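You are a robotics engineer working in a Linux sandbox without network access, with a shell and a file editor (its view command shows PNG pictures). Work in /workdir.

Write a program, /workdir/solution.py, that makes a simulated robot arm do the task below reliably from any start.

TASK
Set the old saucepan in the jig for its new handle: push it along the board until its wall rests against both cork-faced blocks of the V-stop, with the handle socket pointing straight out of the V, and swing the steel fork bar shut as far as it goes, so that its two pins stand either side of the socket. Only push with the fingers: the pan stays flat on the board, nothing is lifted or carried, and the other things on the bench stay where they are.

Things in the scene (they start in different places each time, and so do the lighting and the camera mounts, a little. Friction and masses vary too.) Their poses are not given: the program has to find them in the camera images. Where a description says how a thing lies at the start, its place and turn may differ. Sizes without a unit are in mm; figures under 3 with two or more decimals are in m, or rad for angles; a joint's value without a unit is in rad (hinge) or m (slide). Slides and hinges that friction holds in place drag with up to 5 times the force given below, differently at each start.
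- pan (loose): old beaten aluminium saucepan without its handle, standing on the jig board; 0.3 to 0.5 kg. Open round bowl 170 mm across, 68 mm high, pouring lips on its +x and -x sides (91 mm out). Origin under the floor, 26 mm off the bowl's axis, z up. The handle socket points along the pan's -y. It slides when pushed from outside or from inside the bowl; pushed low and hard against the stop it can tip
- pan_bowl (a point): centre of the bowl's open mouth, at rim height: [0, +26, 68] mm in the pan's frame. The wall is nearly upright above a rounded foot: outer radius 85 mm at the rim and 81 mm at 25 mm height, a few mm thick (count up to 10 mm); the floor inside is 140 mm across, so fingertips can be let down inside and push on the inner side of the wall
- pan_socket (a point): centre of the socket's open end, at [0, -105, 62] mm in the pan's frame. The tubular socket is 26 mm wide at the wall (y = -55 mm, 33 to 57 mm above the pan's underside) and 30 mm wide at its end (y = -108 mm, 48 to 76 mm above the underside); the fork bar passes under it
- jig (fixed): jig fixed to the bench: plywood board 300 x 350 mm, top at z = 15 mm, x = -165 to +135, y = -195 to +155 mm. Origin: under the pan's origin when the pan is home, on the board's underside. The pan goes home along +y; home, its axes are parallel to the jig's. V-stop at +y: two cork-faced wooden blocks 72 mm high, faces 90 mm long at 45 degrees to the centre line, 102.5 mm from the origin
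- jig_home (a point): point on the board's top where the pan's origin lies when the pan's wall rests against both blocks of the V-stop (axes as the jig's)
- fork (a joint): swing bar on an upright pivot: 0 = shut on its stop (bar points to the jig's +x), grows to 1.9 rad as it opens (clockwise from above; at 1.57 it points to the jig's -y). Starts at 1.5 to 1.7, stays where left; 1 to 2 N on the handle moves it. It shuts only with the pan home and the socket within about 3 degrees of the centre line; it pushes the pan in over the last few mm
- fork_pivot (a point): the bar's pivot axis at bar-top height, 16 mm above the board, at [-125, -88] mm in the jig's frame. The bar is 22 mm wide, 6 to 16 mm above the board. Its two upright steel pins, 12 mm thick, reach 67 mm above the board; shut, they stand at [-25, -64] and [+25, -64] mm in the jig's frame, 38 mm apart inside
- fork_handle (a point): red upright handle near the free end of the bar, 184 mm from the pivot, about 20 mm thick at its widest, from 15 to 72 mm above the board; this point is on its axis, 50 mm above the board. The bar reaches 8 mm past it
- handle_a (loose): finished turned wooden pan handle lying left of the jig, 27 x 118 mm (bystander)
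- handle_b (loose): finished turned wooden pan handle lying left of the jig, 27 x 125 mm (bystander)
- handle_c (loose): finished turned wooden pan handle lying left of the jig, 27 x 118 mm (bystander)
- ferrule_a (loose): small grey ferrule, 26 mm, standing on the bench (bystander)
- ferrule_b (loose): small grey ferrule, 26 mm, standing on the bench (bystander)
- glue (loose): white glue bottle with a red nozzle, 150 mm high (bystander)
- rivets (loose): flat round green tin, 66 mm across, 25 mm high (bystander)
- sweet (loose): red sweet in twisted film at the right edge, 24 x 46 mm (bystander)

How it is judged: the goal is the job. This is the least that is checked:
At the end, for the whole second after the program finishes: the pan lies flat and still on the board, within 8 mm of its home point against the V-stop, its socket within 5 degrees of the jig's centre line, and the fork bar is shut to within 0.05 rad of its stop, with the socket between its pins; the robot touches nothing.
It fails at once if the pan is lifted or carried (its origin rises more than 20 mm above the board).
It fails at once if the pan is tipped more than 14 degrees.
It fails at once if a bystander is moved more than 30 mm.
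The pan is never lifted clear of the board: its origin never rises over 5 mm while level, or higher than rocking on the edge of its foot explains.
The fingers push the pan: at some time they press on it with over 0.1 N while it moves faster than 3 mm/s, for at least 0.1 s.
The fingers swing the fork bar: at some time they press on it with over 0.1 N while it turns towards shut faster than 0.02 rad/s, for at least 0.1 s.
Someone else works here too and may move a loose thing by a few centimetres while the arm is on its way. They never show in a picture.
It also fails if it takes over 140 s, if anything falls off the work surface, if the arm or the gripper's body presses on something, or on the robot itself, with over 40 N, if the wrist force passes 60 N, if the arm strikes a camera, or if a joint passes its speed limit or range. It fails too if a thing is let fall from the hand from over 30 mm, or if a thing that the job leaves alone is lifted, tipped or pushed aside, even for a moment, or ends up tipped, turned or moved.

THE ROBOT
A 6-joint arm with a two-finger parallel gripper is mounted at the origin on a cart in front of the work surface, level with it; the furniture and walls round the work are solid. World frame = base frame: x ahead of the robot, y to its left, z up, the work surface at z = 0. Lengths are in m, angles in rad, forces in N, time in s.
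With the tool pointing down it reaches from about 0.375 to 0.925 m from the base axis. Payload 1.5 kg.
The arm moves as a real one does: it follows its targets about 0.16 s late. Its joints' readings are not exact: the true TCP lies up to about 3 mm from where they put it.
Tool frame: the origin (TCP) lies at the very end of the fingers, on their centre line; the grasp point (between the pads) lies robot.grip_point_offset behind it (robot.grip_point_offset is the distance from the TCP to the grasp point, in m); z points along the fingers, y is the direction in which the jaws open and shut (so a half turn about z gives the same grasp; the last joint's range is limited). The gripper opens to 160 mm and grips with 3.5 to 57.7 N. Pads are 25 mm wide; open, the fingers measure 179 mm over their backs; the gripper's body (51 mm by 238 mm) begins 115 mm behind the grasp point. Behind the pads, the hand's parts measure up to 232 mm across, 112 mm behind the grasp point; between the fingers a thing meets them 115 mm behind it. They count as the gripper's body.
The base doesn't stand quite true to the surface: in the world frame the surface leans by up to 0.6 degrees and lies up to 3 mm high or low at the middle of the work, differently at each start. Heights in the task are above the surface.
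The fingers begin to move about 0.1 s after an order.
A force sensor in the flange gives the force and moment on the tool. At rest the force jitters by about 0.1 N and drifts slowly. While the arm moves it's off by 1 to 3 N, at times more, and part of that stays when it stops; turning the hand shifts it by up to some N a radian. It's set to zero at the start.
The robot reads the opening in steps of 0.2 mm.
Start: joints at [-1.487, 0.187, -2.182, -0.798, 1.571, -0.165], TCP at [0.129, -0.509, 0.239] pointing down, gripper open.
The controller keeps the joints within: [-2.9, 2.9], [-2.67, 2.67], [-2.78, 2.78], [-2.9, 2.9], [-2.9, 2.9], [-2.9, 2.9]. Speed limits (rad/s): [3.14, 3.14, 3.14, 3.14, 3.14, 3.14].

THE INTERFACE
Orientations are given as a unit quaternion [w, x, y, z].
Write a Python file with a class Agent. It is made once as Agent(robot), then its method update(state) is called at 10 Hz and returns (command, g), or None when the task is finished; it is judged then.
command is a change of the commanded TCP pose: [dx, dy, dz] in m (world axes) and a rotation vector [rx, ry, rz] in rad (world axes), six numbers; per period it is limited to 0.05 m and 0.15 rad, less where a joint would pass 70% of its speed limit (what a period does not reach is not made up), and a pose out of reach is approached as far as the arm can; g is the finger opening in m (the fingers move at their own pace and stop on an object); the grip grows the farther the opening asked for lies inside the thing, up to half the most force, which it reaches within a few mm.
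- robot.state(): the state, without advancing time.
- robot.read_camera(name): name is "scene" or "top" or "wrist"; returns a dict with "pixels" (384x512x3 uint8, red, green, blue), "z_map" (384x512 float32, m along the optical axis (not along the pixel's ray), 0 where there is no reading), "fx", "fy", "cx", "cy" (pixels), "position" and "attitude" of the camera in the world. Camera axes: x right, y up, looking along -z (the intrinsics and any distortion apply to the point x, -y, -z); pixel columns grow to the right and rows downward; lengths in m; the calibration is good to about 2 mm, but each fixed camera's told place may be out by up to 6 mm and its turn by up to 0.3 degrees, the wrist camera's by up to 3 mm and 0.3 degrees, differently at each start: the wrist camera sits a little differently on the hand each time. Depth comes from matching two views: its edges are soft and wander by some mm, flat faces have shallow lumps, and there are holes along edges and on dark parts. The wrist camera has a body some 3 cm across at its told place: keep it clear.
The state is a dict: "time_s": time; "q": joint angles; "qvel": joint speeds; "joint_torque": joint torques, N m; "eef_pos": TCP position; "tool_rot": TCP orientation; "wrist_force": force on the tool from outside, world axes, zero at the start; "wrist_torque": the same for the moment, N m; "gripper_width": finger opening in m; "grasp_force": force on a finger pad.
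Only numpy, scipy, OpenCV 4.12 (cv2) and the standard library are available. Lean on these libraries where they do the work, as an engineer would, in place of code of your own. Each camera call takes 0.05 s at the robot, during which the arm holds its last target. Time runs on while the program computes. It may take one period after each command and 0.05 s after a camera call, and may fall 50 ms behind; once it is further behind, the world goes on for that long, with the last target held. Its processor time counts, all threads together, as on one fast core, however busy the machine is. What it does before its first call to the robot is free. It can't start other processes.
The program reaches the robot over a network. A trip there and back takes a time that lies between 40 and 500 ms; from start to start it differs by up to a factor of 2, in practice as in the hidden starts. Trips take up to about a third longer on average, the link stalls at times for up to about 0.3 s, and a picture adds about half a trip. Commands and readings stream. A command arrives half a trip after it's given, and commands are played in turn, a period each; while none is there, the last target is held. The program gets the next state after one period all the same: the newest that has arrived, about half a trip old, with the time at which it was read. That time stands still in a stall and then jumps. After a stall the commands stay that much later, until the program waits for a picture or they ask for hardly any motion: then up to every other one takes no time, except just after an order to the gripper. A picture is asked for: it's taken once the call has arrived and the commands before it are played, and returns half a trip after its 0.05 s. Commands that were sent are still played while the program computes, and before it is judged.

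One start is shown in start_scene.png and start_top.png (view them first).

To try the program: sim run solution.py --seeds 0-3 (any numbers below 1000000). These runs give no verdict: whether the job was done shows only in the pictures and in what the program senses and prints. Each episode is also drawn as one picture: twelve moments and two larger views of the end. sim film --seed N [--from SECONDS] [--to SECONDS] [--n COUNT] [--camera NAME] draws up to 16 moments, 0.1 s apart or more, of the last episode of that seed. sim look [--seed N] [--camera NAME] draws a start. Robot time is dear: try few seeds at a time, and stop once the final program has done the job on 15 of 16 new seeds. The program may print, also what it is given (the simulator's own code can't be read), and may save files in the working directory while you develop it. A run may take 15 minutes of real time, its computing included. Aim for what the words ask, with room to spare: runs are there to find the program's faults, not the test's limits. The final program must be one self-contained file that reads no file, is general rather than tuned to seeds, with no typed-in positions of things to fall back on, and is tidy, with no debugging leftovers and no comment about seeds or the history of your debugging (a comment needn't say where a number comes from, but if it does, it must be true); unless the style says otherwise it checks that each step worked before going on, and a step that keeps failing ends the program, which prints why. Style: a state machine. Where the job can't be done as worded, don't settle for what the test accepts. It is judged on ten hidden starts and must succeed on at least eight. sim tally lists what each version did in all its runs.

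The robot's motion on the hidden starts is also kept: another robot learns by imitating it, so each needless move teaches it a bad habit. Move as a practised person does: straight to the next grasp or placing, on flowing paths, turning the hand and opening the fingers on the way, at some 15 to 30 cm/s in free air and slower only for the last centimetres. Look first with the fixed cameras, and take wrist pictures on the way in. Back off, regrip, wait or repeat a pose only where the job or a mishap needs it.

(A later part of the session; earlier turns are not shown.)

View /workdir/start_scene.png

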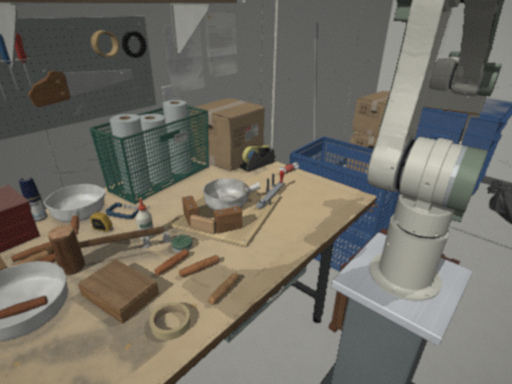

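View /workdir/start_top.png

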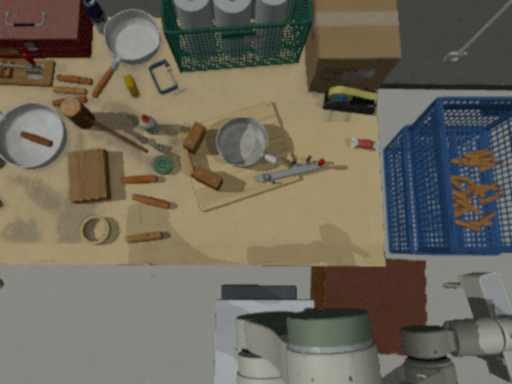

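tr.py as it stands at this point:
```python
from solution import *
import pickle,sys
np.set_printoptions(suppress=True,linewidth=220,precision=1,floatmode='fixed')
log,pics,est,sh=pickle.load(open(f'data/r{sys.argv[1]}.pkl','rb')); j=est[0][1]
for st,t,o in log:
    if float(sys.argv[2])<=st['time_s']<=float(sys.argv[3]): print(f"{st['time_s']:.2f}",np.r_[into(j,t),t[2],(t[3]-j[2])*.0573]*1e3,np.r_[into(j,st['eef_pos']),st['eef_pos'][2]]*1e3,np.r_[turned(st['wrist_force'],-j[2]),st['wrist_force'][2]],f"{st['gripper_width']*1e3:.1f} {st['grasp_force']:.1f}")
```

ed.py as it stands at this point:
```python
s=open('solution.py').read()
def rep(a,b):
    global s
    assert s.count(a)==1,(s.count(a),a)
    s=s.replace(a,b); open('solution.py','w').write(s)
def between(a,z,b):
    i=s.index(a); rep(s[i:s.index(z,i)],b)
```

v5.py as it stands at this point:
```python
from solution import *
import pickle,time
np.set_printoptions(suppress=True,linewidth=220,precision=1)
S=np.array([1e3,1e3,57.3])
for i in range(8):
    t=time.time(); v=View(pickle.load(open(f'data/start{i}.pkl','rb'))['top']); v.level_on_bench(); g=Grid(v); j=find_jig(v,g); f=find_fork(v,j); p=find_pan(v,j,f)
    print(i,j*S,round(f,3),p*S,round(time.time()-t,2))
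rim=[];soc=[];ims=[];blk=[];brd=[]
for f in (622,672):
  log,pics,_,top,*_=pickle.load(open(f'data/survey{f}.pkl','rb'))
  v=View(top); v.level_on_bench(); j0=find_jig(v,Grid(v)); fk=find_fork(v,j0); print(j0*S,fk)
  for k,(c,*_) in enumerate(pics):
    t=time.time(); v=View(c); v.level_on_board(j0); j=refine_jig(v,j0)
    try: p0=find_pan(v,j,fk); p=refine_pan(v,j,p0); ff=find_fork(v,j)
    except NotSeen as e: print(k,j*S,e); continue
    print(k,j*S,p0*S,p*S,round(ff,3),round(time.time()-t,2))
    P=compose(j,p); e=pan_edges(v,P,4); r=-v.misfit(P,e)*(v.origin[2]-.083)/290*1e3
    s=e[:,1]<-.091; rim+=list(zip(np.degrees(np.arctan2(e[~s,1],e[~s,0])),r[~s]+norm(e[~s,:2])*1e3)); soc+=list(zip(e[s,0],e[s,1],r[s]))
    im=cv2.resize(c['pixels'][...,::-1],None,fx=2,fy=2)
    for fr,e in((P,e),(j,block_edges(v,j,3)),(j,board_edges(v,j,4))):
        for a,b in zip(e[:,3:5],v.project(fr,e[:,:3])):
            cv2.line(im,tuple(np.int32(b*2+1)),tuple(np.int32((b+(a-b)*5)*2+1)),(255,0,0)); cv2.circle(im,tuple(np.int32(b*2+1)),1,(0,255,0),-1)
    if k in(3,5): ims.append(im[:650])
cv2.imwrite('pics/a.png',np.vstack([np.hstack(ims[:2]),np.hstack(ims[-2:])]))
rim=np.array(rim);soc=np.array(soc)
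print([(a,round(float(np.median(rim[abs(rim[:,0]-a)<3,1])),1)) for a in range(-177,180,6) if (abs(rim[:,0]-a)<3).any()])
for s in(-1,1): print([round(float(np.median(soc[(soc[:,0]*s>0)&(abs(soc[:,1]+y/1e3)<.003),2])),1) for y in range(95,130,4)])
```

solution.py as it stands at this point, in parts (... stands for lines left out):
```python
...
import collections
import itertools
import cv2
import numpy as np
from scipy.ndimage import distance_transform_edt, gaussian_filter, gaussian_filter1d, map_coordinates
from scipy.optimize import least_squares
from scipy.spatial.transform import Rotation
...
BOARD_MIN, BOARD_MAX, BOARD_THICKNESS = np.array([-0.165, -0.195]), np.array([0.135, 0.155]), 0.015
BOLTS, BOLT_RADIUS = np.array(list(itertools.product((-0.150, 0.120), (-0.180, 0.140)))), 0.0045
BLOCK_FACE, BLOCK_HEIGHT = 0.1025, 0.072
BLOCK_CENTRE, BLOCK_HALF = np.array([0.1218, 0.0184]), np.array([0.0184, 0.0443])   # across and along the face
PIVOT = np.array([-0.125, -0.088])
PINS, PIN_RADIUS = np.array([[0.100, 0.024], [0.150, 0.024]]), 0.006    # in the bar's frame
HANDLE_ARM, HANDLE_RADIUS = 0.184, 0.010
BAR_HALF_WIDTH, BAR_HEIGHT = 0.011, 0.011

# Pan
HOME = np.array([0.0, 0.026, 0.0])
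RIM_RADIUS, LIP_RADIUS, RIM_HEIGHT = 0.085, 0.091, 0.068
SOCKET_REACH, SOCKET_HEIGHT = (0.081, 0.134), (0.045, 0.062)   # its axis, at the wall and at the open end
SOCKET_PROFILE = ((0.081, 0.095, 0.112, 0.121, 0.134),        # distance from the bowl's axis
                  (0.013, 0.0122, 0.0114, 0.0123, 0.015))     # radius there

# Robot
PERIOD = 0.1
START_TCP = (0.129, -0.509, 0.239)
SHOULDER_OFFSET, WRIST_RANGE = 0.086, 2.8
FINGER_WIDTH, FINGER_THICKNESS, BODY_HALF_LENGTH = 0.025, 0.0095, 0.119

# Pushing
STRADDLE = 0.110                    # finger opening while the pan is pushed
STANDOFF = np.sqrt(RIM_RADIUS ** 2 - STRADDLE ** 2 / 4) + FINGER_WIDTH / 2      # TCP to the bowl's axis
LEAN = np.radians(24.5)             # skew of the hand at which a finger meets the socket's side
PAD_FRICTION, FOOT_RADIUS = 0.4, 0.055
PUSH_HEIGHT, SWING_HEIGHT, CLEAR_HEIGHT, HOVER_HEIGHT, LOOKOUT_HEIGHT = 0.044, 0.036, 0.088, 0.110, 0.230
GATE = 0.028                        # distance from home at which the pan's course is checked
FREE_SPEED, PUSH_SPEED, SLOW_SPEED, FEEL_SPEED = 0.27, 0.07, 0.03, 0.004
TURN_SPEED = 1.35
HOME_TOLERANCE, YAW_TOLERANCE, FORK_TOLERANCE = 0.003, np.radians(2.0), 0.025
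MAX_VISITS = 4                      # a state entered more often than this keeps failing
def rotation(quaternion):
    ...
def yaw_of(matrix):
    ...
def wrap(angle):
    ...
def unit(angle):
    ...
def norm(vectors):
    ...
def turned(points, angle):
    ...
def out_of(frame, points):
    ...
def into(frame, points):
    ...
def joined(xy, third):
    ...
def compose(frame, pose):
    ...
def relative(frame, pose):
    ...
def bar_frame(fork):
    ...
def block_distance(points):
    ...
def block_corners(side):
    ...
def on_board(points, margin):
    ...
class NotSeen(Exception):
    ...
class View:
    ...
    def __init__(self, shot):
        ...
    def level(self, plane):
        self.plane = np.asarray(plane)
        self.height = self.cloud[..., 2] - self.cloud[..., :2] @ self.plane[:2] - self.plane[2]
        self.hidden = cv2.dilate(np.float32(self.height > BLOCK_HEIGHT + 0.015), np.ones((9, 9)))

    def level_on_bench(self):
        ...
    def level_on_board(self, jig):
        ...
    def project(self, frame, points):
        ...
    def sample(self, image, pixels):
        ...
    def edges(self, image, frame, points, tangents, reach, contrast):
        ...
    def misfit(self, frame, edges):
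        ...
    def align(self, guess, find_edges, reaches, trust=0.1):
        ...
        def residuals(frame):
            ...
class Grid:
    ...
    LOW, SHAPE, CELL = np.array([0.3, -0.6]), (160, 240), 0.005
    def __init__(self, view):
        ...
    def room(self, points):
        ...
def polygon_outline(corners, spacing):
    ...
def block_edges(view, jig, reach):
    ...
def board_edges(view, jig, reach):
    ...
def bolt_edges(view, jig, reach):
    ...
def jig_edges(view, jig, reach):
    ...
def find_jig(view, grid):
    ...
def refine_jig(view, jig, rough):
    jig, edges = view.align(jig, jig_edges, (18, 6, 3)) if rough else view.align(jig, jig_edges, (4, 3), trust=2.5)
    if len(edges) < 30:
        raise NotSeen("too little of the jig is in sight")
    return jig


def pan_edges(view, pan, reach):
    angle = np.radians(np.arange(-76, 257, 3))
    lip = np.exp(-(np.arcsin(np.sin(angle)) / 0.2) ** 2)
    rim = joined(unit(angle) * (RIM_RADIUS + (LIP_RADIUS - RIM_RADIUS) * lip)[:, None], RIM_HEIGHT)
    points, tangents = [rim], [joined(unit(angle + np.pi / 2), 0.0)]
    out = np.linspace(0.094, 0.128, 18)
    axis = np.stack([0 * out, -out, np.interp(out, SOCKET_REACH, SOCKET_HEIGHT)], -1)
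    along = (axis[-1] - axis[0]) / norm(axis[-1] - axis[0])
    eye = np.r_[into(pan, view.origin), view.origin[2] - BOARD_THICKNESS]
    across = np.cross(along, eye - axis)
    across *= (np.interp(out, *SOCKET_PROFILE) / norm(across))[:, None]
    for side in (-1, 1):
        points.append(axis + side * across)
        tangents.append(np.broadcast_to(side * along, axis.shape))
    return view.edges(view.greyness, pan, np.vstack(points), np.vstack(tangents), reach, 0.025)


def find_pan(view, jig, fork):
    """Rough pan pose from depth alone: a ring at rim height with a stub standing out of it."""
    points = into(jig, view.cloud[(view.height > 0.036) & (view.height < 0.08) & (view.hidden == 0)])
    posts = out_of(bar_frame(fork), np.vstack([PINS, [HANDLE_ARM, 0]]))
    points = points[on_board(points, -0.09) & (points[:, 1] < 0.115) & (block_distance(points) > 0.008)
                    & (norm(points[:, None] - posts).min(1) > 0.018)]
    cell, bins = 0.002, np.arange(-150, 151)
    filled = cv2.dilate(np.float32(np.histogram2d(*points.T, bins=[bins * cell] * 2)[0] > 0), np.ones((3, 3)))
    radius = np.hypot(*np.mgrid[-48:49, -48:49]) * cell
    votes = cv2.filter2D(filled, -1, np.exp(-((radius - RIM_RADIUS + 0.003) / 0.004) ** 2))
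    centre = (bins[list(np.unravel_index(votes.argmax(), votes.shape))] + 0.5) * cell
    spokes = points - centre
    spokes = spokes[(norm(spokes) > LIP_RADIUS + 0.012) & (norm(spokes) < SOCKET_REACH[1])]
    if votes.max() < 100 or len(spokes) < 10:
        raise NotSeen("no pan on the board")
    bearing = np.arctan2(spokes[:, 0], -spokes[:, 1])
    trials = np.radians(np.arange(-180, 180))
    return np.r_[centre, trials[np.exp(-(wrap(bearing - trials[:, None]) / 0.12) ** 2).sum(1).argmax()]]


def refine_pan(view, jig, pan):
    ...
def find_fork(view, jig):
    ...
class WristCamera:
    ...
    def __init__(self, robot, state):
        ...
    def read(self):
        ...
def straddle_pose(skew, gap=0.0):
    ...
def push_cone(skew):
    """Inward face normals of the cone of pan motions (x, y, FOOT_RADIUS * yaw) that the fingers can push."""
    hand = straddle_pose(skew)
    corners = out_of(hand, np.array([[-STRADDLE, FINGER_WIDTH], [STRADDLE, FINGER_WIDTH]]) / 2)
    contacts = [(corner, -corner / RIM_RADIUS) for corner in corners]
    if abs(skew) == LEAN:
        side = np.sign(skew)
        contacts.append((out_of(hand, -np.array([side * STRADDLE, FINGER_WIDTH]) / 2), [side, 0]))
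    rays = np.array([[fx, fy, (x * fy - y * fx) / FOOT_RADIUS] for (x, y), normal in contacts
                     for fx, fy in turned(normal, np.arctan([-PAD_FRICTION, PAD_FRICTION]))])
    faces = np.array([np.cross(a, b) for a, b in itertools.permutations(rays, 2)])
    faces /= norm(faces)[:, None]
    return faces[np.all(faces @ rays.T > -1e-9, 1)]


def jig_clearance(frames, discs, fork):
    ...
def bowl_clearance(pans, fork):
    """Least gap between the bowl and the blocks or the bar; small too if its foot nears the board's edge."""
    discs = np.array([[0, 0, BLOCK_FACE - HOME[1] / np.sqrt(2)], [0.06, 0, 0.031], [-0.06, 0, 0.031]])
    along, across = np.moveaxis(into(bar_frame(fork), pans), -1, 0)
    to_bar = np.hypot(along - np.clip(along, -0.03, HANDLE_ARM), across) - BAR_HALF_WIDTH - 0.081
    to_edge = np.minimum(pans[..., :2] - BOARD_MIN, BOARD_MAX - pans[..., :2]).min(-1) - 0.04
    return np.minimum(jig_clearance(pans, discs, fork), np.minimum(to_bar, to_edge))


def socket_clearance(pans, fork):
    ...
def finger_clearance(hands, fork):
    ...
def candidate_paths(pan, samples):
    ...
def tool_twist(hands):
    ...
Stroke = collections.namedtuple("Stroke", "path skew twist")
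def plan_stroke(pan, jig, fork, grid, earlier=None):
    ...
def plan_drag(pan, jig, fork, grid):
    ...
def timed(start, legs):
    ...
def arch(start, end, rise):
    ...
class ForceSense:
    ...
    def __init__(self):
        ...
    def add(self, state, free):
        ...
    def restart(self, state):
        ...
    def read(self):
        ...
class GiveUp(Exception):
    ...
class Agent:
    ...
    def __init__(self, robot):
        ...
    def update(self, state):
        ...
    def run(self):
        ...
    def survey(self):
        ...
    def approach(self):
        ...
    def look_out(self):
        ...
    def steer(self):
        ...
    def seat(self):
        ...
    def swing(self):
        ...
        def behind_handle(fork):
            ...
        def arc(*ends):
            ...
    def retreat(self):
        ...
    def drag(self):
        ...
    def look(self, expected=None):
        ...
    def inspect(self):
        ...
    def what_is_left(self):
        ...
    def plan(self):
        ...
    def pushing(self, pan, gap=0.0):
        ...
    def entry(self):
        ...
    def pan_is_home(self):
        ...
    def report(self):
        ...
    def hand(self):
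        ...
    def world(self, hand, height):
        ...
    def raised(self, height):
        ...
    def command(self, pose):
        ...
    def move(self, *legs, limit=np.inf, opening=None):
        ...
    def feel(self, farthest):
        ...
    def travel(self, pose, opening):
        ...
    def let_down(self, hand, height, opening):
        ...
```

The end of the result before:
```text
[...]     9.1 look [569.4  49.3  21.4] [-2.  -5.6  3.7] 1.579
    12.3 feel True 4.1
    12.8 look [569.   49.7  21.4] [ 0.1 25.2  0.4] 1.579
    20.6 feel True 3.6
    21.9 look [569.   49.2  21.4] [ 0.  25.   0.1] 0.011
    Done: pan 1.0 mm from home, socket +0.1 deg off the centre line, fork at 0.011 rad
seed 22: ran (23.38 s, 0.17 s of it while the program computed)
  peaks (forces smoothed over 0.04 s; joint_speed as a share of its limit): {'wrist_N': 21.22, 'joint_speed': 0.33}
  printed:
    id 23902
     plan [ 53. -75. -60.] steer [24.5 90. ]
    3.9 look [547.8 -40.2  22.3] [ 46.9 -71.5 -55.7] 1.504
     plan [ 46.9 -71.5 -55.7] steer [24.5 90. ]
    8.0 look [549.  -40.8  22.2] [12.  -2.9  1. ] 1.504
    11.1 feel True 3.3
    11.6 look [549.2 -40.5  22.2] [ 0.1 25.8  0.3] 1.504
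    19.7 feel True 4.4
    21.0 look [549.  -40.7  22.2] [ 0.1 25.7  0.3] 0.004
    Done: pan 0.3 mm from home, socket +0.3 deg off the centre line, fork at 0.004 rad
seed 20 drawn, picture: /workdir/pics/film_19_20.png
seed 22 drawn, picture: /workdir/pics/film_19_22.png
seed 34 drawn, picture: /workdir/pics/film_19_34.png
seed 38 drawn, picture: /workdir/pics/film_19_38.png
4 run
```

```bash
cd /workdir; cat > v9.py <<'E'
from solution import *
import pickle
np.set_printoptions(suppress=True,linewidth=220,precision=2)
S=np.array([1e3,1e3,57.3]);ims=[]
for i,n,k in((25607,3,1),(25607,7,4),(90801,3,1),(90801,4,2)):
    log,pics,est,sh=pickle.load(open(f'data/r{i}.pkl','rb')); _,j,p,f=est[k]
    _,c,t,tg=pics[n]; c=dict(c); c['position']=c['position']+np.r_[turned(sh*[1,-1,0],tg[3]),0]
    v=View(c); v.level_on_board(j); j=refine_jig(v,j,False); P,e=v.align(compose(j,p),pan_edges,(10,5,3)); print(t,j*S,relative(j,P)*S,len(e),(e[:,1]<-.091).sum())
    im=cv2.resize(c['pixels'][...,::-1],None,fx=2,fy=2)
    for fr,e in((P,pan_edges(v,P,3)),(j,jig_edges(v,j,3))):
        for a,b in zip(e[:,3:5],v.project(fr,e[:,:3])):
            cv2.line(im,tuple(np.int32(b*2+1)),tuple(np.int32((b+(a-b)*5)*2+1)),(255,0,0)); cv2.circle(im,tuple(np.int32(b*2+1)),1,(0,255,0),-1)
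    ims.append(im[:650])
cv2.imwrite('pics/a.png',np.vstack([np.hstack(ims[i:i+2]) for i in range(0,len(ims),2)]))
E
python3 v9.py; python3 tr.py 25607 17.3 21.5;echo; python3 tr.py 23902 10 21 | awk 'NR%2'
```

View /workdir/pics/a.png

```text
9.5833 [573.2   -5.27  19.43] [-7.9  -3.55  2.05] 37 28
20.725 [572.38  -5.18  19.4 ] [-0.77 25.15 -0.06] 107 36
9.1417 [569.41  49.37  21.42] [-2.05 -5.65  3.79] 51 36
12.7667 [568.97  49.79  21.37] [ 0.15 25.03  0.39] 52 36
17.38 [-24.7 -76.6  60.4  77.1] [-25.8 -84.3  60.5] [ -2.5 -13.0  -0.1] 110.0 0.0
17.49 [-24.5 -76.1  60.4  77.1] [-25.4 -81.8  60.2] [ -2.0 -12.2  -0.4] 110.0 0.0
18.00 [-23.9 -74.7  60.4  77.1] [-24.5 -76.5  59.6] [ -2.0 -11.8  -0.2] 110.0 0.0
18.15 [-23.0 -72.4  60.3  77.2] [-24.4 -76.5  59.8] [ -2.0 -12.0   0.0] 110.0 0.0
18.24 [-22.0 -69.5  60.3  77.3] [-24.4 -76.5  59.8] [ -1.9 -12.0   0.1] 110.0 0.0
18.32 [-21.1 -66.7  60.3  77.4] [-24.4 -76.5  59.9] [ -2.4 -12.0  -0.0] 110.0 0.0
18.44 [-20.2 -63.8  60.3  77.5] [-24.2 -76.0  59.9] [ -2.4 -12.1   0.2] 110.0 0.0
18.52 [-19.4 -61.0  60.2  77.6] [-23.8 -75.2  59.9] [ -2.2 -12.2   0.3] 110.0 0.0
18.63 [-18.7 -58.0  60.2  77.6] [-23.1 -73.4  60.0] [ -2.3 -12.7  -0.0] 110.0 0.5
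18.75 [-18.2 -55.1  60.2  77.7] [-22.2 -70.8  59.9] [ -2.8 -12.9  -0.8] 110.0 0.5
18.82 [-17.9 -52.3  60.1  77.7] [-21.4 -68.5  59.9] [ -2.1 -13.2  -0.5] 110.0 0.5
18.93 [-17.9 -50.1  60.1  77.7] [-20.4 -65.6  59.9] [ -2.1 -13.1  -0.6] 110.0 0.5
19.04 [-17.9 -48.9  60.1  77.7] [-19.4 -62.2  59.8] [ -1.9 -12.7   0.6] 110.0 0.5
19.13 [-17.9 -48.6  60.1  77.7] [-18.7 -59.5  59.8] [ -2.5 -12.8   0.1] 110.0 0.5
19.24 [-17.9 -48.2  60.1  77.7] [-18.0 -56.3  59.8] [ -1.4 -13.2  -0.9] 110.0 0.5
19.34 [-17.9 -47.8  60.1  77.7] [-17.7 -53.5  59.7] [ -2.3 -13.3   0.4] 110.0 0.5
19.44 [-17.9 -47.3  60.1  77.7] [-17.5 -51.0  59.7] [ -2.3 -12.7   0.5] 110.0 0.5
19.52 [-17.9 -46.9  60.1  77.7] [-17.5 -49.7  59.7] [ -2.4 -12.7   0.4] 110.0 0.5
19.63 [-17.9 -46.5  60.1  77.7] [-17.5 -48.8  59.7] [ -1.7 -12.8   0.2] 110.0 0.5
19.74 [-17.9 -46.1  60.1  77.7] [-17.5 -48.5  59.7] [ -1.7 -13.3  -0.3] 110.0 0.6
19.81 [-17.9 -45.7  60.1  77.7] [-17.5 -48.3  59.7] [ -1.7 -13.3  -0.2] 110.0 0.7
19.94 [-17.9 -45.3  60.1  77.7] [-17.5 -48.0  59.8] [ -1.0 -14.1  -0.6] 110.0 1.2
20.04 [-17.9 -44.9  60.1  77.7] [-17.5 -47.8  59.8] [ -0.3 -15.0  -1.4] 110.0 1.7
20.14 [-17.9 -44.5  60.1  77.7] [-17.5 -47.6  59.9] [ -0.3 -15.7  -2.2] 110.0 2.3
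20.23 [-18.0 -45.6  60.1  77.7] [-17.4 -47.4  60.0] [  0.1 -16.6  -2.2] 110.0 2.7
20.34 [-18.4 -48.5  60.1  77.7] [-17.2 -47.2  60.2] [  0.7 -17.0  -1.4] 110.0 3.1
20.41 [-18.8 -51.8  60.1  77.7] [-17.1 -47.0  60.3] [  0.5 -17.7  -2.0] 110.0 3.2
20.53 [-19.1 -54.0  60.2  77.7] [-17.0 -46.8  60.5] [  1.1 -18.7  -1.8] 110.0 3.5
20.64 [-19.1 -54.5  60.2  77.7] [-16.8 -46.6  60.6] [  0.9 -18.8  -1.8] 110.0 3.7
20.73 [-19.1 -54.5  62.7  77.7] [-16.9 -46.7  60.6] [  1.1 -19.1  -2.5] 110.0 3.7
21.35 [-19.1 -54.5  70.2  77.7] [-18.8 -53.9  59.6] [ -2.5 -11.5  -0.4] 110.0 0.0
21.43 [-19.2 -54.6  82.8  77.6] [-18.8 -54.1  59.7] [ -2.1 -11.2  -0.2] 110.0 0.0

10.01 [ 31.2 -44.6  55.2 113.3] [ 38.1 -62.5  54.7] [ 4.1  0.7 -0.6] 110.0 0.4
10.20 [ 31.2 -43.3  55.2 113.3] [ 35.3 -57.6  54.7] [ 4.1  1.0 -1.0] 110.0 0.4
10.41 [ 31.2 -42.4  55.2 113.3] [ 32.7 -52.0  54.7] [ 3.3  0.9 -1.2] 110.0 0.4
10.59 [ 31.2 -41.6  55.2 113.3] [ 31.7 -47.0  54.7] [ 3.2  1.0 -0.5] 110.0 0.4
10.79 [ 31.2 -40.8  55.2 113.3] [ 31.6 -44.1  54.8] [ 4.0  0.1 -0.8] 110.0 0.8
11.00 [ 31.2 -40.0  55.2 113.3] [ 31.6 -43.8  55.0] [ 3.8 -1.8 -1.1] 110.0 1.5
11.17 [ 31.5 -44.2  55.2 112.8] [ 31.6 -43.6  55.3] [ 4.3 -3.5 -1.3] 110.0 2.3
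11.37 [ 31.9 -50.7  55.2 112.2] [ 31.6 -43.5  55.5] [ 5.0 -5.1 -1.8] 110.0 3.1
11.57 [ 32.0 -51.4  57.7 112.1] [ 31.7 -43.4  55.9] [ 4.8 -6.7 -1.9] 110.0 3.7
12.48 [ 31.9 -51.5  77.8 112.1] [ 32.4 -51.0  54.7] [2.5 2.0 0.4] 110.0 0.0
12.71 [ 24.0 -61.2 106.1 107.1] [ 32.3 -51.3  54.7] [2.9 1.8 0.2] 110.0 0.0
12.91 [  1.7 -88.3 121.6  93.2] [ 31.5 -50.8  54.7] [ 2.5  2.4 -0.7] 110.0 0.0
13.11 [ -23.2 -118.5  126.9   77.8] [ 31.8 -51.0  69.6] [ 2.2  3.2 -1.4] 110.0 0.0
13.29 [ -48.0 -148.7  129.0   62.3] [ 29.7 -54.1  91.2] [3.2 2.9 0.7] 89.7 0.0
13.51 [ -72.8 -178.9  129.0   46.8] [ 14.9 -75.9 117.5] [3.6 1.7 1.5] 46.0 0.0
13.69 [ -97.7 -209.1  126.7   31.3] [  -7.8 -102.5  125.9] [5.1 2.7 0.9] 8.9 0.0
13.91 [-122.5 -239.4  120.9   15.9] [ -35.1 -135.1  129.7] [ 5.0 -0.5  1.1] 0.4 0.0
14.10 [-143.2 -264.5  105.5    3.0] [ -59.7 -163.2  130.1] [ 4.1 -0.2  0.6] 0.4 0.0
14.31 [-149.4 -272.1   86.2   -0.9] [ -85.2 -195.0  129.7] [ 3.4 -0.7 -1.4] 0.4 0.0
14.50 [-149.4 -272.1   70.2   -0.9] [-109.0 -224.0  126.0] [4.7 0.5 0.6] 0.4 0.0
14.71 [-149.4 -272.1   55.2   -0.9] [-133.6 -253.9  115.3] [ 1.8 -1.2 -0.9] 0.4 0.0
14.89 [-149.4 -272.1   48.3   -0.9] [-146.9 -269.1   97.9] [ 0.9 -1.3 -0.8] 0.4 0.0
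15.09 [-148.5 -272.2   47.9   -0.6] [-148.9 -271.8   79.7] [ 2.6 -0.9 -0.2] 0.4 0.0
15.24 [-140.1 -273.0   47.8    2.0] [-148.6 -272.5   68.0] [ 2.3 -1.6  0.8] 0.4 0.0
15.46 [-120.2 -273.3   47.7    8.2] [-148.9 -271.8   52.4] [ 2.0 -1.4 -0.2] 0.4 0.0
15.68 [ -92.3 -270.5   47.6   16.9] [-149.0 -272.0   47.9] [ 1.5 -1.8  0.2] 0.4 0.0
15.89 [ -64.4 -263.4   47.5   25.8] [-146.1 -273.5   48.1] [ 1.9 -1.2  1.1] 0.4 0.0
16.11 [ -37.9 -252.0   47.4   34.8] [-132.1 -274.2   47.4] [-2.4 -1.2  2.1] 0.4 1.5
16.27 [ -13.5 -236.6   47.3   43.7] [-112.5 -273.9   47.3] [-1.3 -3.0  0.9] 0.4 1.4
16.50 [   8.2 -217.5   47.2   52.7] [ -81.0 -269.1   47.2] [-0.1 -3.5  0.9] 0.4 1.3
16.68 [  24.6 -198.8   47.1   60.4] [ -56.9 -261.6   47.1] [ 1.6 -3.0 -0.8] 0.4 1.3
16.91 [  33.0 -186.7   47.1   65.0] [ -26.8 -246.4   46.9] [ 1.7 -3.7 -0.7] 0.4 1.3
17.02 [  38.9 -176.7   47.1   68.6] [ -12.8 -236.8   46.8] [ 1.8 -4.8  0.9] 0.4 1.3
17.31 [  44.1 -166.3   47.1   72.1] [  15.4 -210.5   46.7] [ 3.2 -2.0  1.0] 0.4 1.2
17.48 [  48.6 -155.6   47.0   75.7] [  25.5 -198.3   46.5] [ 0.2 -1.0  1.2] 0.4 1.5
17.69 [  52.5 -144.7   47.0   79.3] [  34.1 -185.8   46.2] [ 3.0 -2.7  2.1] 0.4 1.3
17.87 [  55.6 -133.6   47.0   82.9] [  39.5 -176.2   46.2] [ 3.3 -2.6  0.5] 0.4 1.2
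18.10 [  58.1 -122.3   47.0   86.5] [  45.4 -163.6   46.3] [ 3.2 -2.5 -1.8] 0.4 1.2
18.28 [  59.6 -113.0   47.0   89.4] [  49.5 -153.7   46.4] [ 4.1 -1.9 -1.7] 0.4 1.2
18.51 [  60.0 -110.4   47.0   90.2] [  53.7 -141.4   46.4] [ 4.9 -3.3 -0.9] 0.4 1.2
18.68 [  60.1 -109.6   47.0   90.4] [  56.2 -132.1   46.5] [ 3.2 -1.9 -1.9] 0.4 1.3
18.88 [  60.1 -108.8   47.0   90.7] [  58.7 -120.5   46.5] [ 4.0 -1.7 -2.0] 0.4 1.3
19.11 [  60.2 -108.0   47.0   90.9] [  60.1 -111.9   46.5] [ 3.8 -2.0 -1.4] 0.4 1.2
19.26 [  60.3 -107.2   47.0   91.2] [  60.2 -111.1   46.6] [ 3.9 -2.7 -3.1] 0.4 1.9
19.48 [  60.4 -106.4   47.0   91.4] [  60.2 -111.1   46.8] [ 5.5 -4.7 -5.3] 0.4 3.1
19.71 [  60.3 -106.8   47.0   91.3] [  60.1 -111.0   46.9] [ 6.5 -7.2 -6.6] 0.4 4.2
19.90 [  59.5 -112.5   47.0   89.5] [  60.1 -111.0   47.0] [ 7.8 -9.4 -8.8] 0.4 5.3
20.06 [  58.5 -119.9   52.4   87.2] [  60.1 -111.0   47.2] [  8.3 -11.3 -10.2] 0.4 6.2
20.30 [  58.2 -122.4   81.2   86.4] [  60.1 -111.0   47.3] [ 10.2 -13.6 -12.8] 0.4 7.7
20.48 [  58.2 -122.4  121.2   86.4] [  60.0 -111.0   47.3] [ 10.6 -13.8 -12.5] 0.4 7.8
20.70 [  58.2 -122.4  152.8   86.4] [  59.9 -111.2   47.0] [ 2.0 -0.0 -0.7] 0.4 1.0
20.82 [  58.2 -122.4  161.0   86.4] [  59.9 -113.9   47.9] [ 3.7  1.0 -1.1] 0.4 0.0
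```

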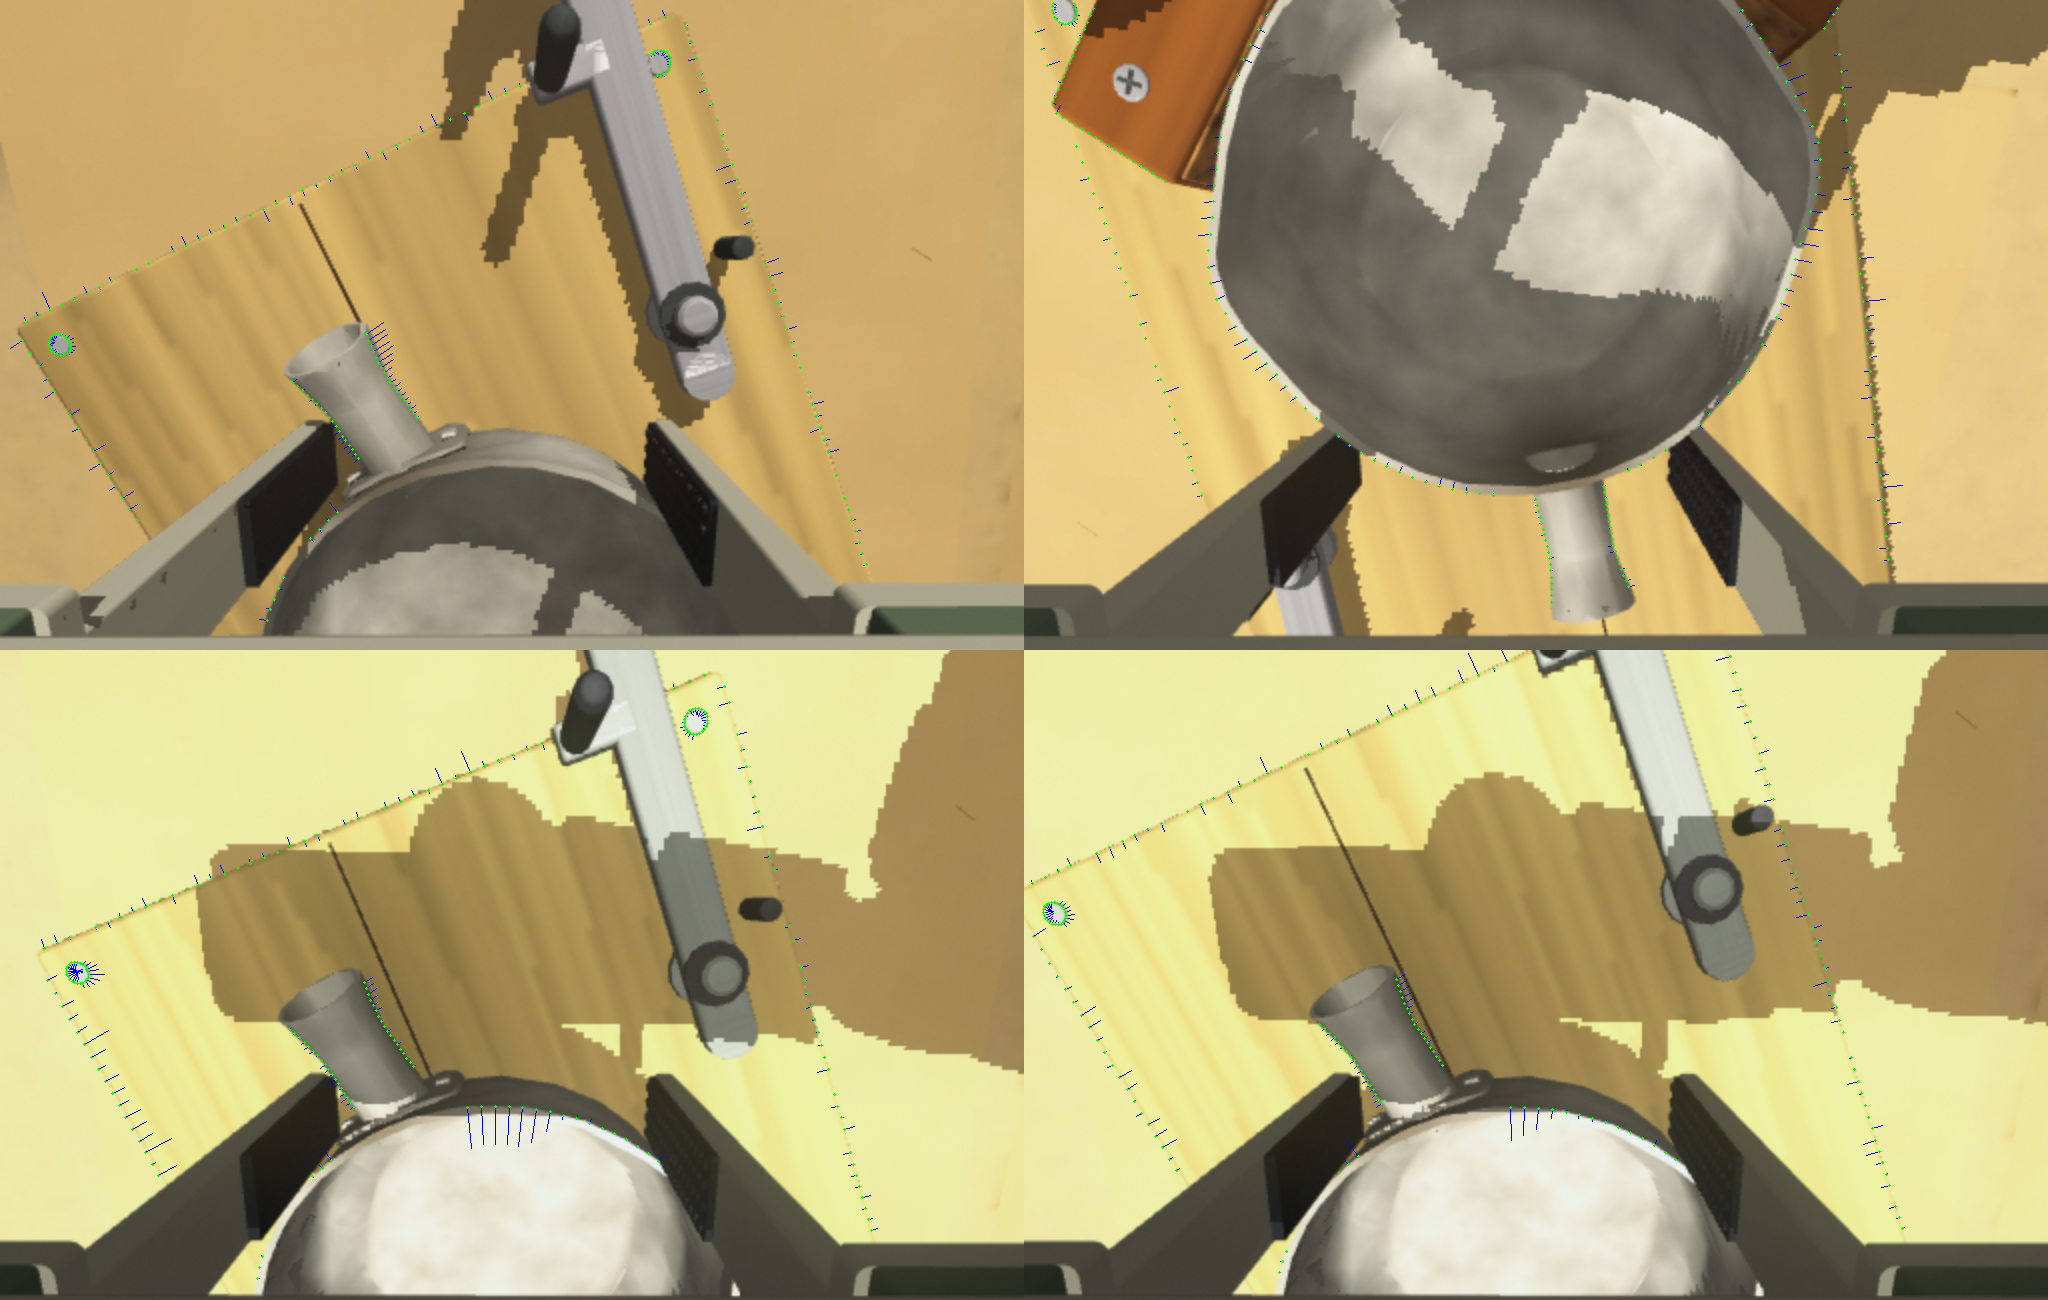

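```bash
cd /workdir; cat > v10.py <<'E'
from solution import *
import pickle
np.set_printoptions(suppress=True,linewidth=220,precision=2)
S=np.array([1e3,1e3,57.3])
class Fake:
    def read_camera(s,n): return s.c
W=[];Q=[]
for i in (54234,79779,19540,25607,79141,90801,23902):
    log,pics,est,sh=pickle.load(open(f'data/r{i}.pkl','rb')); r=Fake(); r.c=pics[0][1]; cam=WristCamera(r,log[0][0])
    for k,(n,j,p,f) in enumerate(est):
        r.c=pics[n][1]; v,tool=cam.read(); P=compose(j,p)
        if pics[n][3][2]<.08 and p[1]<.01: print(i,cam.error*1e3,relative(tool,P)*S)
        v.level_on_board(j); W.append((v,P))
for f,k0 in ((622,5),(672,5)):
  log,pics,_,top,*_=pickle.load(open(f'data/survey{f}.pkl','rb'))
  v=View(top); v.level_on_bench(); j=find_jig(v,Grid(v)); v=View(pics[5][0]); v.level_on_board(j); j=refine_jig(v,j,True); p=refine_pan(v,j,find_pan(v,j,1.6))
  v=View(pics[7][0]); v.level_on_board(j); W.append((v,compose(refine_jig(v,j,False),p)))
log,pics,est,sh=pickle.load(open(f'data/r25607.pkl','rb')); r=Fake(); r.c=pics[0][1]; cam=WristCamera(r,log[0][0]); r.c=pics[3][1]; v,tool=cam.read(); j=est[1][1]; v.level_on_board(j); j=refine_jig(v,j,False); W.append((v,compose(j,est[2][2]))); print('trailing',relative(tool,W[-1][1])*S)
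for v,P in W:
    a=np.radians(np.arange(-64,245,2)); a=a[abs(np.sin(a))>.4]; e=unit(a)@into(P,v.origin); H=v.origin[2]-v.plane@[*v.origin[:2],1]
    a=a[e>.075]
    if len(a)==0: continue
    E=v.edges(v.greyness,P,joined(unit(a)*.081,.025),joined(unit(a+np.pi/2),0.),6,.04)
    for row in E:
        u=row[:2]/.081; r=least_squares(lambda x:v.misfit(P,np.r_[u*x[0],row[2:]][None]),[.081]).x[0]; Q.append(((u@into(P,v.origin)-.081)/(H-.025),r*1e3))
Q=np.array(Q)
for s in np.arange(-.02,.4,.03):
    m=abs(Q[:,0]-s)<.015
    if m.any(): print(round(s,2),m.sum(),np.percentile(Q[m,1],[20,50,80]))
E
python3 v10.py
```

```text
54234 [0.34 2.87 0.  ] [ 75.73   1.16 -88.94]
79779 [1.13 0.36 0.  ] [  76.73   -1.78 -114.7 ]
19540 [-1.47  0.75  0.  ] [ 75.85   0.08 -90.13]
25607 [-0.48  0.67  0.  ] [ 77.4    0.09 -77.8 ]
79141 [0.96 2.06 0.  ] [  75.74   -0.01 -114.68]
90801 [0.4  0.36 0.  ] [-77.19  -1.06 114.64]
23902 [0.01 0.53 0.  ] [  75.6     0.42 -113.39]
trailing [-80.99  -3.39 113.14]
-0.02 7 [82.51 82.75 83.52]
0.01 12 [82.05 82.37 82.89]
0.04 27 [82.06 82.69 83.19]
0.07 117 [81.74 82.14 82.49]
0.1 9 [80.98 81.22 81.45]
0.13 13 [80.51 81.07 81.51]
0.16 24 [80.57 81.05 81.37]
0.19 30 [80.24 80.99 81.45]
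0.22 34 [75.06 80.79 81.5 ]
0.25 23 [81.03 81.27 81.57]
0.28 29 [80.92 81.29 81.52]
0.31 38 [81.1  81.49 82.36]
```

```bash
cd /workdir; python3 - <<'E'
from ed import *
between('def pan_edges','def find_pan','''def bowl_outline(eye):
    """The bowl's silhouette: its rim, or the foot of its wall where the eye sees the wall from outside."""
    angle = np.radians(np.arange(-76, 257, 2))
    rim = RIM_RADIUS + (LIP_RADIUS - RIM_RADIUS) * np.exp(-(np.arcsin(np.sin(angle)) / 0.2) ** 2)
    offset = unit(angle) @ eye[:2]
    wall = (WALL_RADIUS - offset) / (eye[2] - WALL_HEIGHT) > (rim - offset) / (eye[2] - RIM_HEIGHT)
    points = np.where(wall[:, None], joined(unit(angle) * WALL_RADIUS, WALL_HEIGHT),
                      joined(unit(angle) * rim[:, None], RIM_HEIGHT))
    flange = wall & (np.sin(angle) < -0.92)
    return points[~flange], joined(unit(angle + np.pi / 2), 0.0)[~flange]


def socket_outline(eye):
    """The socket's silhouette: its two sides and the far lip of its mouth."""
    out = np.r_[np.linspace(0.096, 0.126, 16), SOCKET_MOUTH]
    axis = np.stack([0 * out, -out, np.interp(out, SOCKET_REACH, SOCKET_HEIGHT)], -1)
    along = (axis[-1] - axis[0]) / norm(axis[-1] - axis[0])
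    across = np.cross(along, eye - axis)
    across *= (np.interp(out, *SOCKET_PROFILE) / norm(across))[:, None]
    lip = np.cross(along, across[-1]) * np.sign((eye - axis[-1]) @ along)
    cos, sin = unit(np.linspace(0.5, np.pi - 0.5, 12)).T[..., None]
    points = [(axis + across)[:-1], (axis - across)[:-1], axis[-1] + cos * across[-1] + sin * lip]
    sides = np.broadcast_to(along, points[0].shape)
    return np.vstack(points), np.vstack([sides, -sides, cos * lip - sin * across[-1]])


def pan_edges(view, pan, reach):
    eye = np.r_[into(pan, view.origin), view.origin[2] - BOARD_THICKNESS]
    return np.vstack([view.edges(view.greyness, pan, *outline(eye), reach, 0.025)
                      for outline in (bowl_outline, socket_outline)])


''')
between('SOCKET_REACH, SOCKET_HEIGHT','\n# Robot','''WALL_RADIUS, WALL_HEIGHT = 0.081, 0.025
CONTACT_RADIUS = BLOCK_FACE - HOME[1] / np.sqrt(2)
SOCKET_MOUTH = 0.131                                                    # from the bowl's axis
SOCKET_REACH, SOCKET_HEIGHT = (0.081, SOCKET_MOUTH), (0.045, 0.062)     # its axis, at the wall and at the mouth
SOCKET_PROFILE = ((0.081, 0.095, 0.112, 0.121, SOCKET_MOUTH),
                  (0.013, 0.0122, 0.0114, 0.0123, 0.0148))              # its radius at those distances
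''')
rep('[0, 0, BLOCK_FACE - HOME[1] / np.sqrt(2)]','[0, 0, CONTACT_RADIUS]')
rep('np.sqrt(RIM_RADIUS ** 2','np.sqrt(CONTACT_RADIUS ** 2')
rep('-corner / RIM_RADIUS','-corner / CONTACT_RADIUS')
rep('np.ones((9, 9))','np.ones((5, 5))')
E
python3 v9.py; cat > re.py.txt <<'E'
from solution import *
import pickle,sys
np.set_printoptions(suppress=True,linewidth=220,precision=2)
S=np.array([1e3,1e3,57.3])
class Fake:
    def read_camera(s,n): return s.c
for i in sys.argv[1:]:
    log,pics,est,sh=pickle.load(open(f'data/r{i}.pkl','rb')); r=Fake(); r.c=pics[0][1]; cam=WristCamera(r,log[0][0])
    for k,(n,j,p,f) in enumerate(est):
        r.c=pics[n][1]; v,tool=cam.read(); v.level_on_board(j); P,e=v.align(compose(j,p+[.002,-.002,.02]),pan_edges,(10,5,3)); E=pan_edges(v,P,4); m=(E[:,1]<-.12)&(abs(E[:,0])<.01)
        print(i,k,p*S,relative(j,P)*S,(e[:,1]>-.091).sum(),(e[:,1]<-.091).sum(),np.median(v.misfit(P,E[m])).round(2))
E
python3 re.py.txt 79779 19540 25607 79141 90801 23902
```

View /workdir/pics/a.png

```text
9.5833 [573.2   -5.27  19.43] [-6.95 -3.09  1.31] 84 44
20.725 [572.38  -5.18  19.4 ] [-0.78 25.1  -0.04] 145 37
9.1417 [569.41  49.37  21.42] [-2.12 -6.09  3.77] 79 44
12.7667 [568.97  49.79  21.37] [ 0.07 24.55  0.35] 76 44
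79779 0 [ 33.81 -56.4  -89.78] [ 33.78 -56.37 -89.75] 145 36 -1.23
79779 1 [13.2  -1.19 -0.99] [13.24 -1.33 -1.01] 110 44 -1.08
79779 2 [ 0.35 26.21  1.07] [ 0.32 26.04  1.12] 108 44 -1.07
79779 3 [ 0.1  25.75  1.06] [ 0.09 25.62  1.12] 99 24 -0.66
19540 0 [-10.34 -58.36  -2.96] [-10.37 -58.51  -2.94] 102 44 -0.82
19540 1 [-3.4  -4.78 -0.19] [-3.39 -4.82 -0.19] 80 38 -0.98
19540 2 [ 0.74 25.72 -0.18] [ 0.74 25.61 -0.18] 83 41 -0.94
19540 3 [ 0.07 24.91 -0.23] [-0.01 24.78 -0.13] 97 23 -0.55
25607 0 [ 27.   -69.42 126.83] [ 21.36 -71.74 125.59] 52 44 -0.27
25607 1 [-6.05 -2.03 -0.09] [-5.77 -1.75 -0.27] 89 44 -0.5
25607 2 [-5.83 -1.25 -0.59] [-5.84 -1.36 -0.57] 133 34 -1.69
25607 3 [-5.77 -1.26 -0.61] [-5.76 -1.32 -0.61] 105 37 -1.67
25607 4 [-0.76 25.13 -0.07] [-0.78 25.09 -0.05] 108 37 -1.72
25607 5 [-0.8  24.72 -0.23] [-0.8  24.59 -0.16] 98 23 -0.81
79141 0 [   1.86  -50.11 -171.44] [   1.86  -50.05 -171.38] 139 30 -1.97
79141 1 [ 3.86 -6.12 -0.22] [ 3.87 -6.24 -0.21] 104 37 -1.99
79141 2 [-0.08 25.49 -0.06] [-0.01 25.4  -0.07] 101 37 -1.87
79141 3 [ 0.11 25.83 -0.16] [ 0.05 25.64 -0.03] 96 23 -0.96
90801 0 [  9.47 -54.19 106.75] [  9.75 -54.29 106.81] 60 44 -0.27
90801 1 [-2.04 -5.58  3.75] [-2.12 -6.02  3.74] 35 44 -0.38
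90801 2 [ 0.13 25.16  0.35] [ 0.05 24.69  0.32] 32 44 -0.2
90801 3 [ 0.03 25.    0.13] [ 0.04 24.96  3.38] 92 19 -0.98
23902 0 [ 46.86 -71.51 -55.7 ] [ 46.8  -71.58 -55.68] 131 42 -1.44
23902 1 [12.02 -2.91  1.05] [12.05 -3.02  1.05] 105 39 -1.6
23902 2 [ 0.14 25.76  0.34] [ 0.16 25.62  0.35] 107 40 -1.54
23902 3 [ 0.07 25.67  0.31] [ 0.04 25.54  0.41] 97 23 -0.73
```

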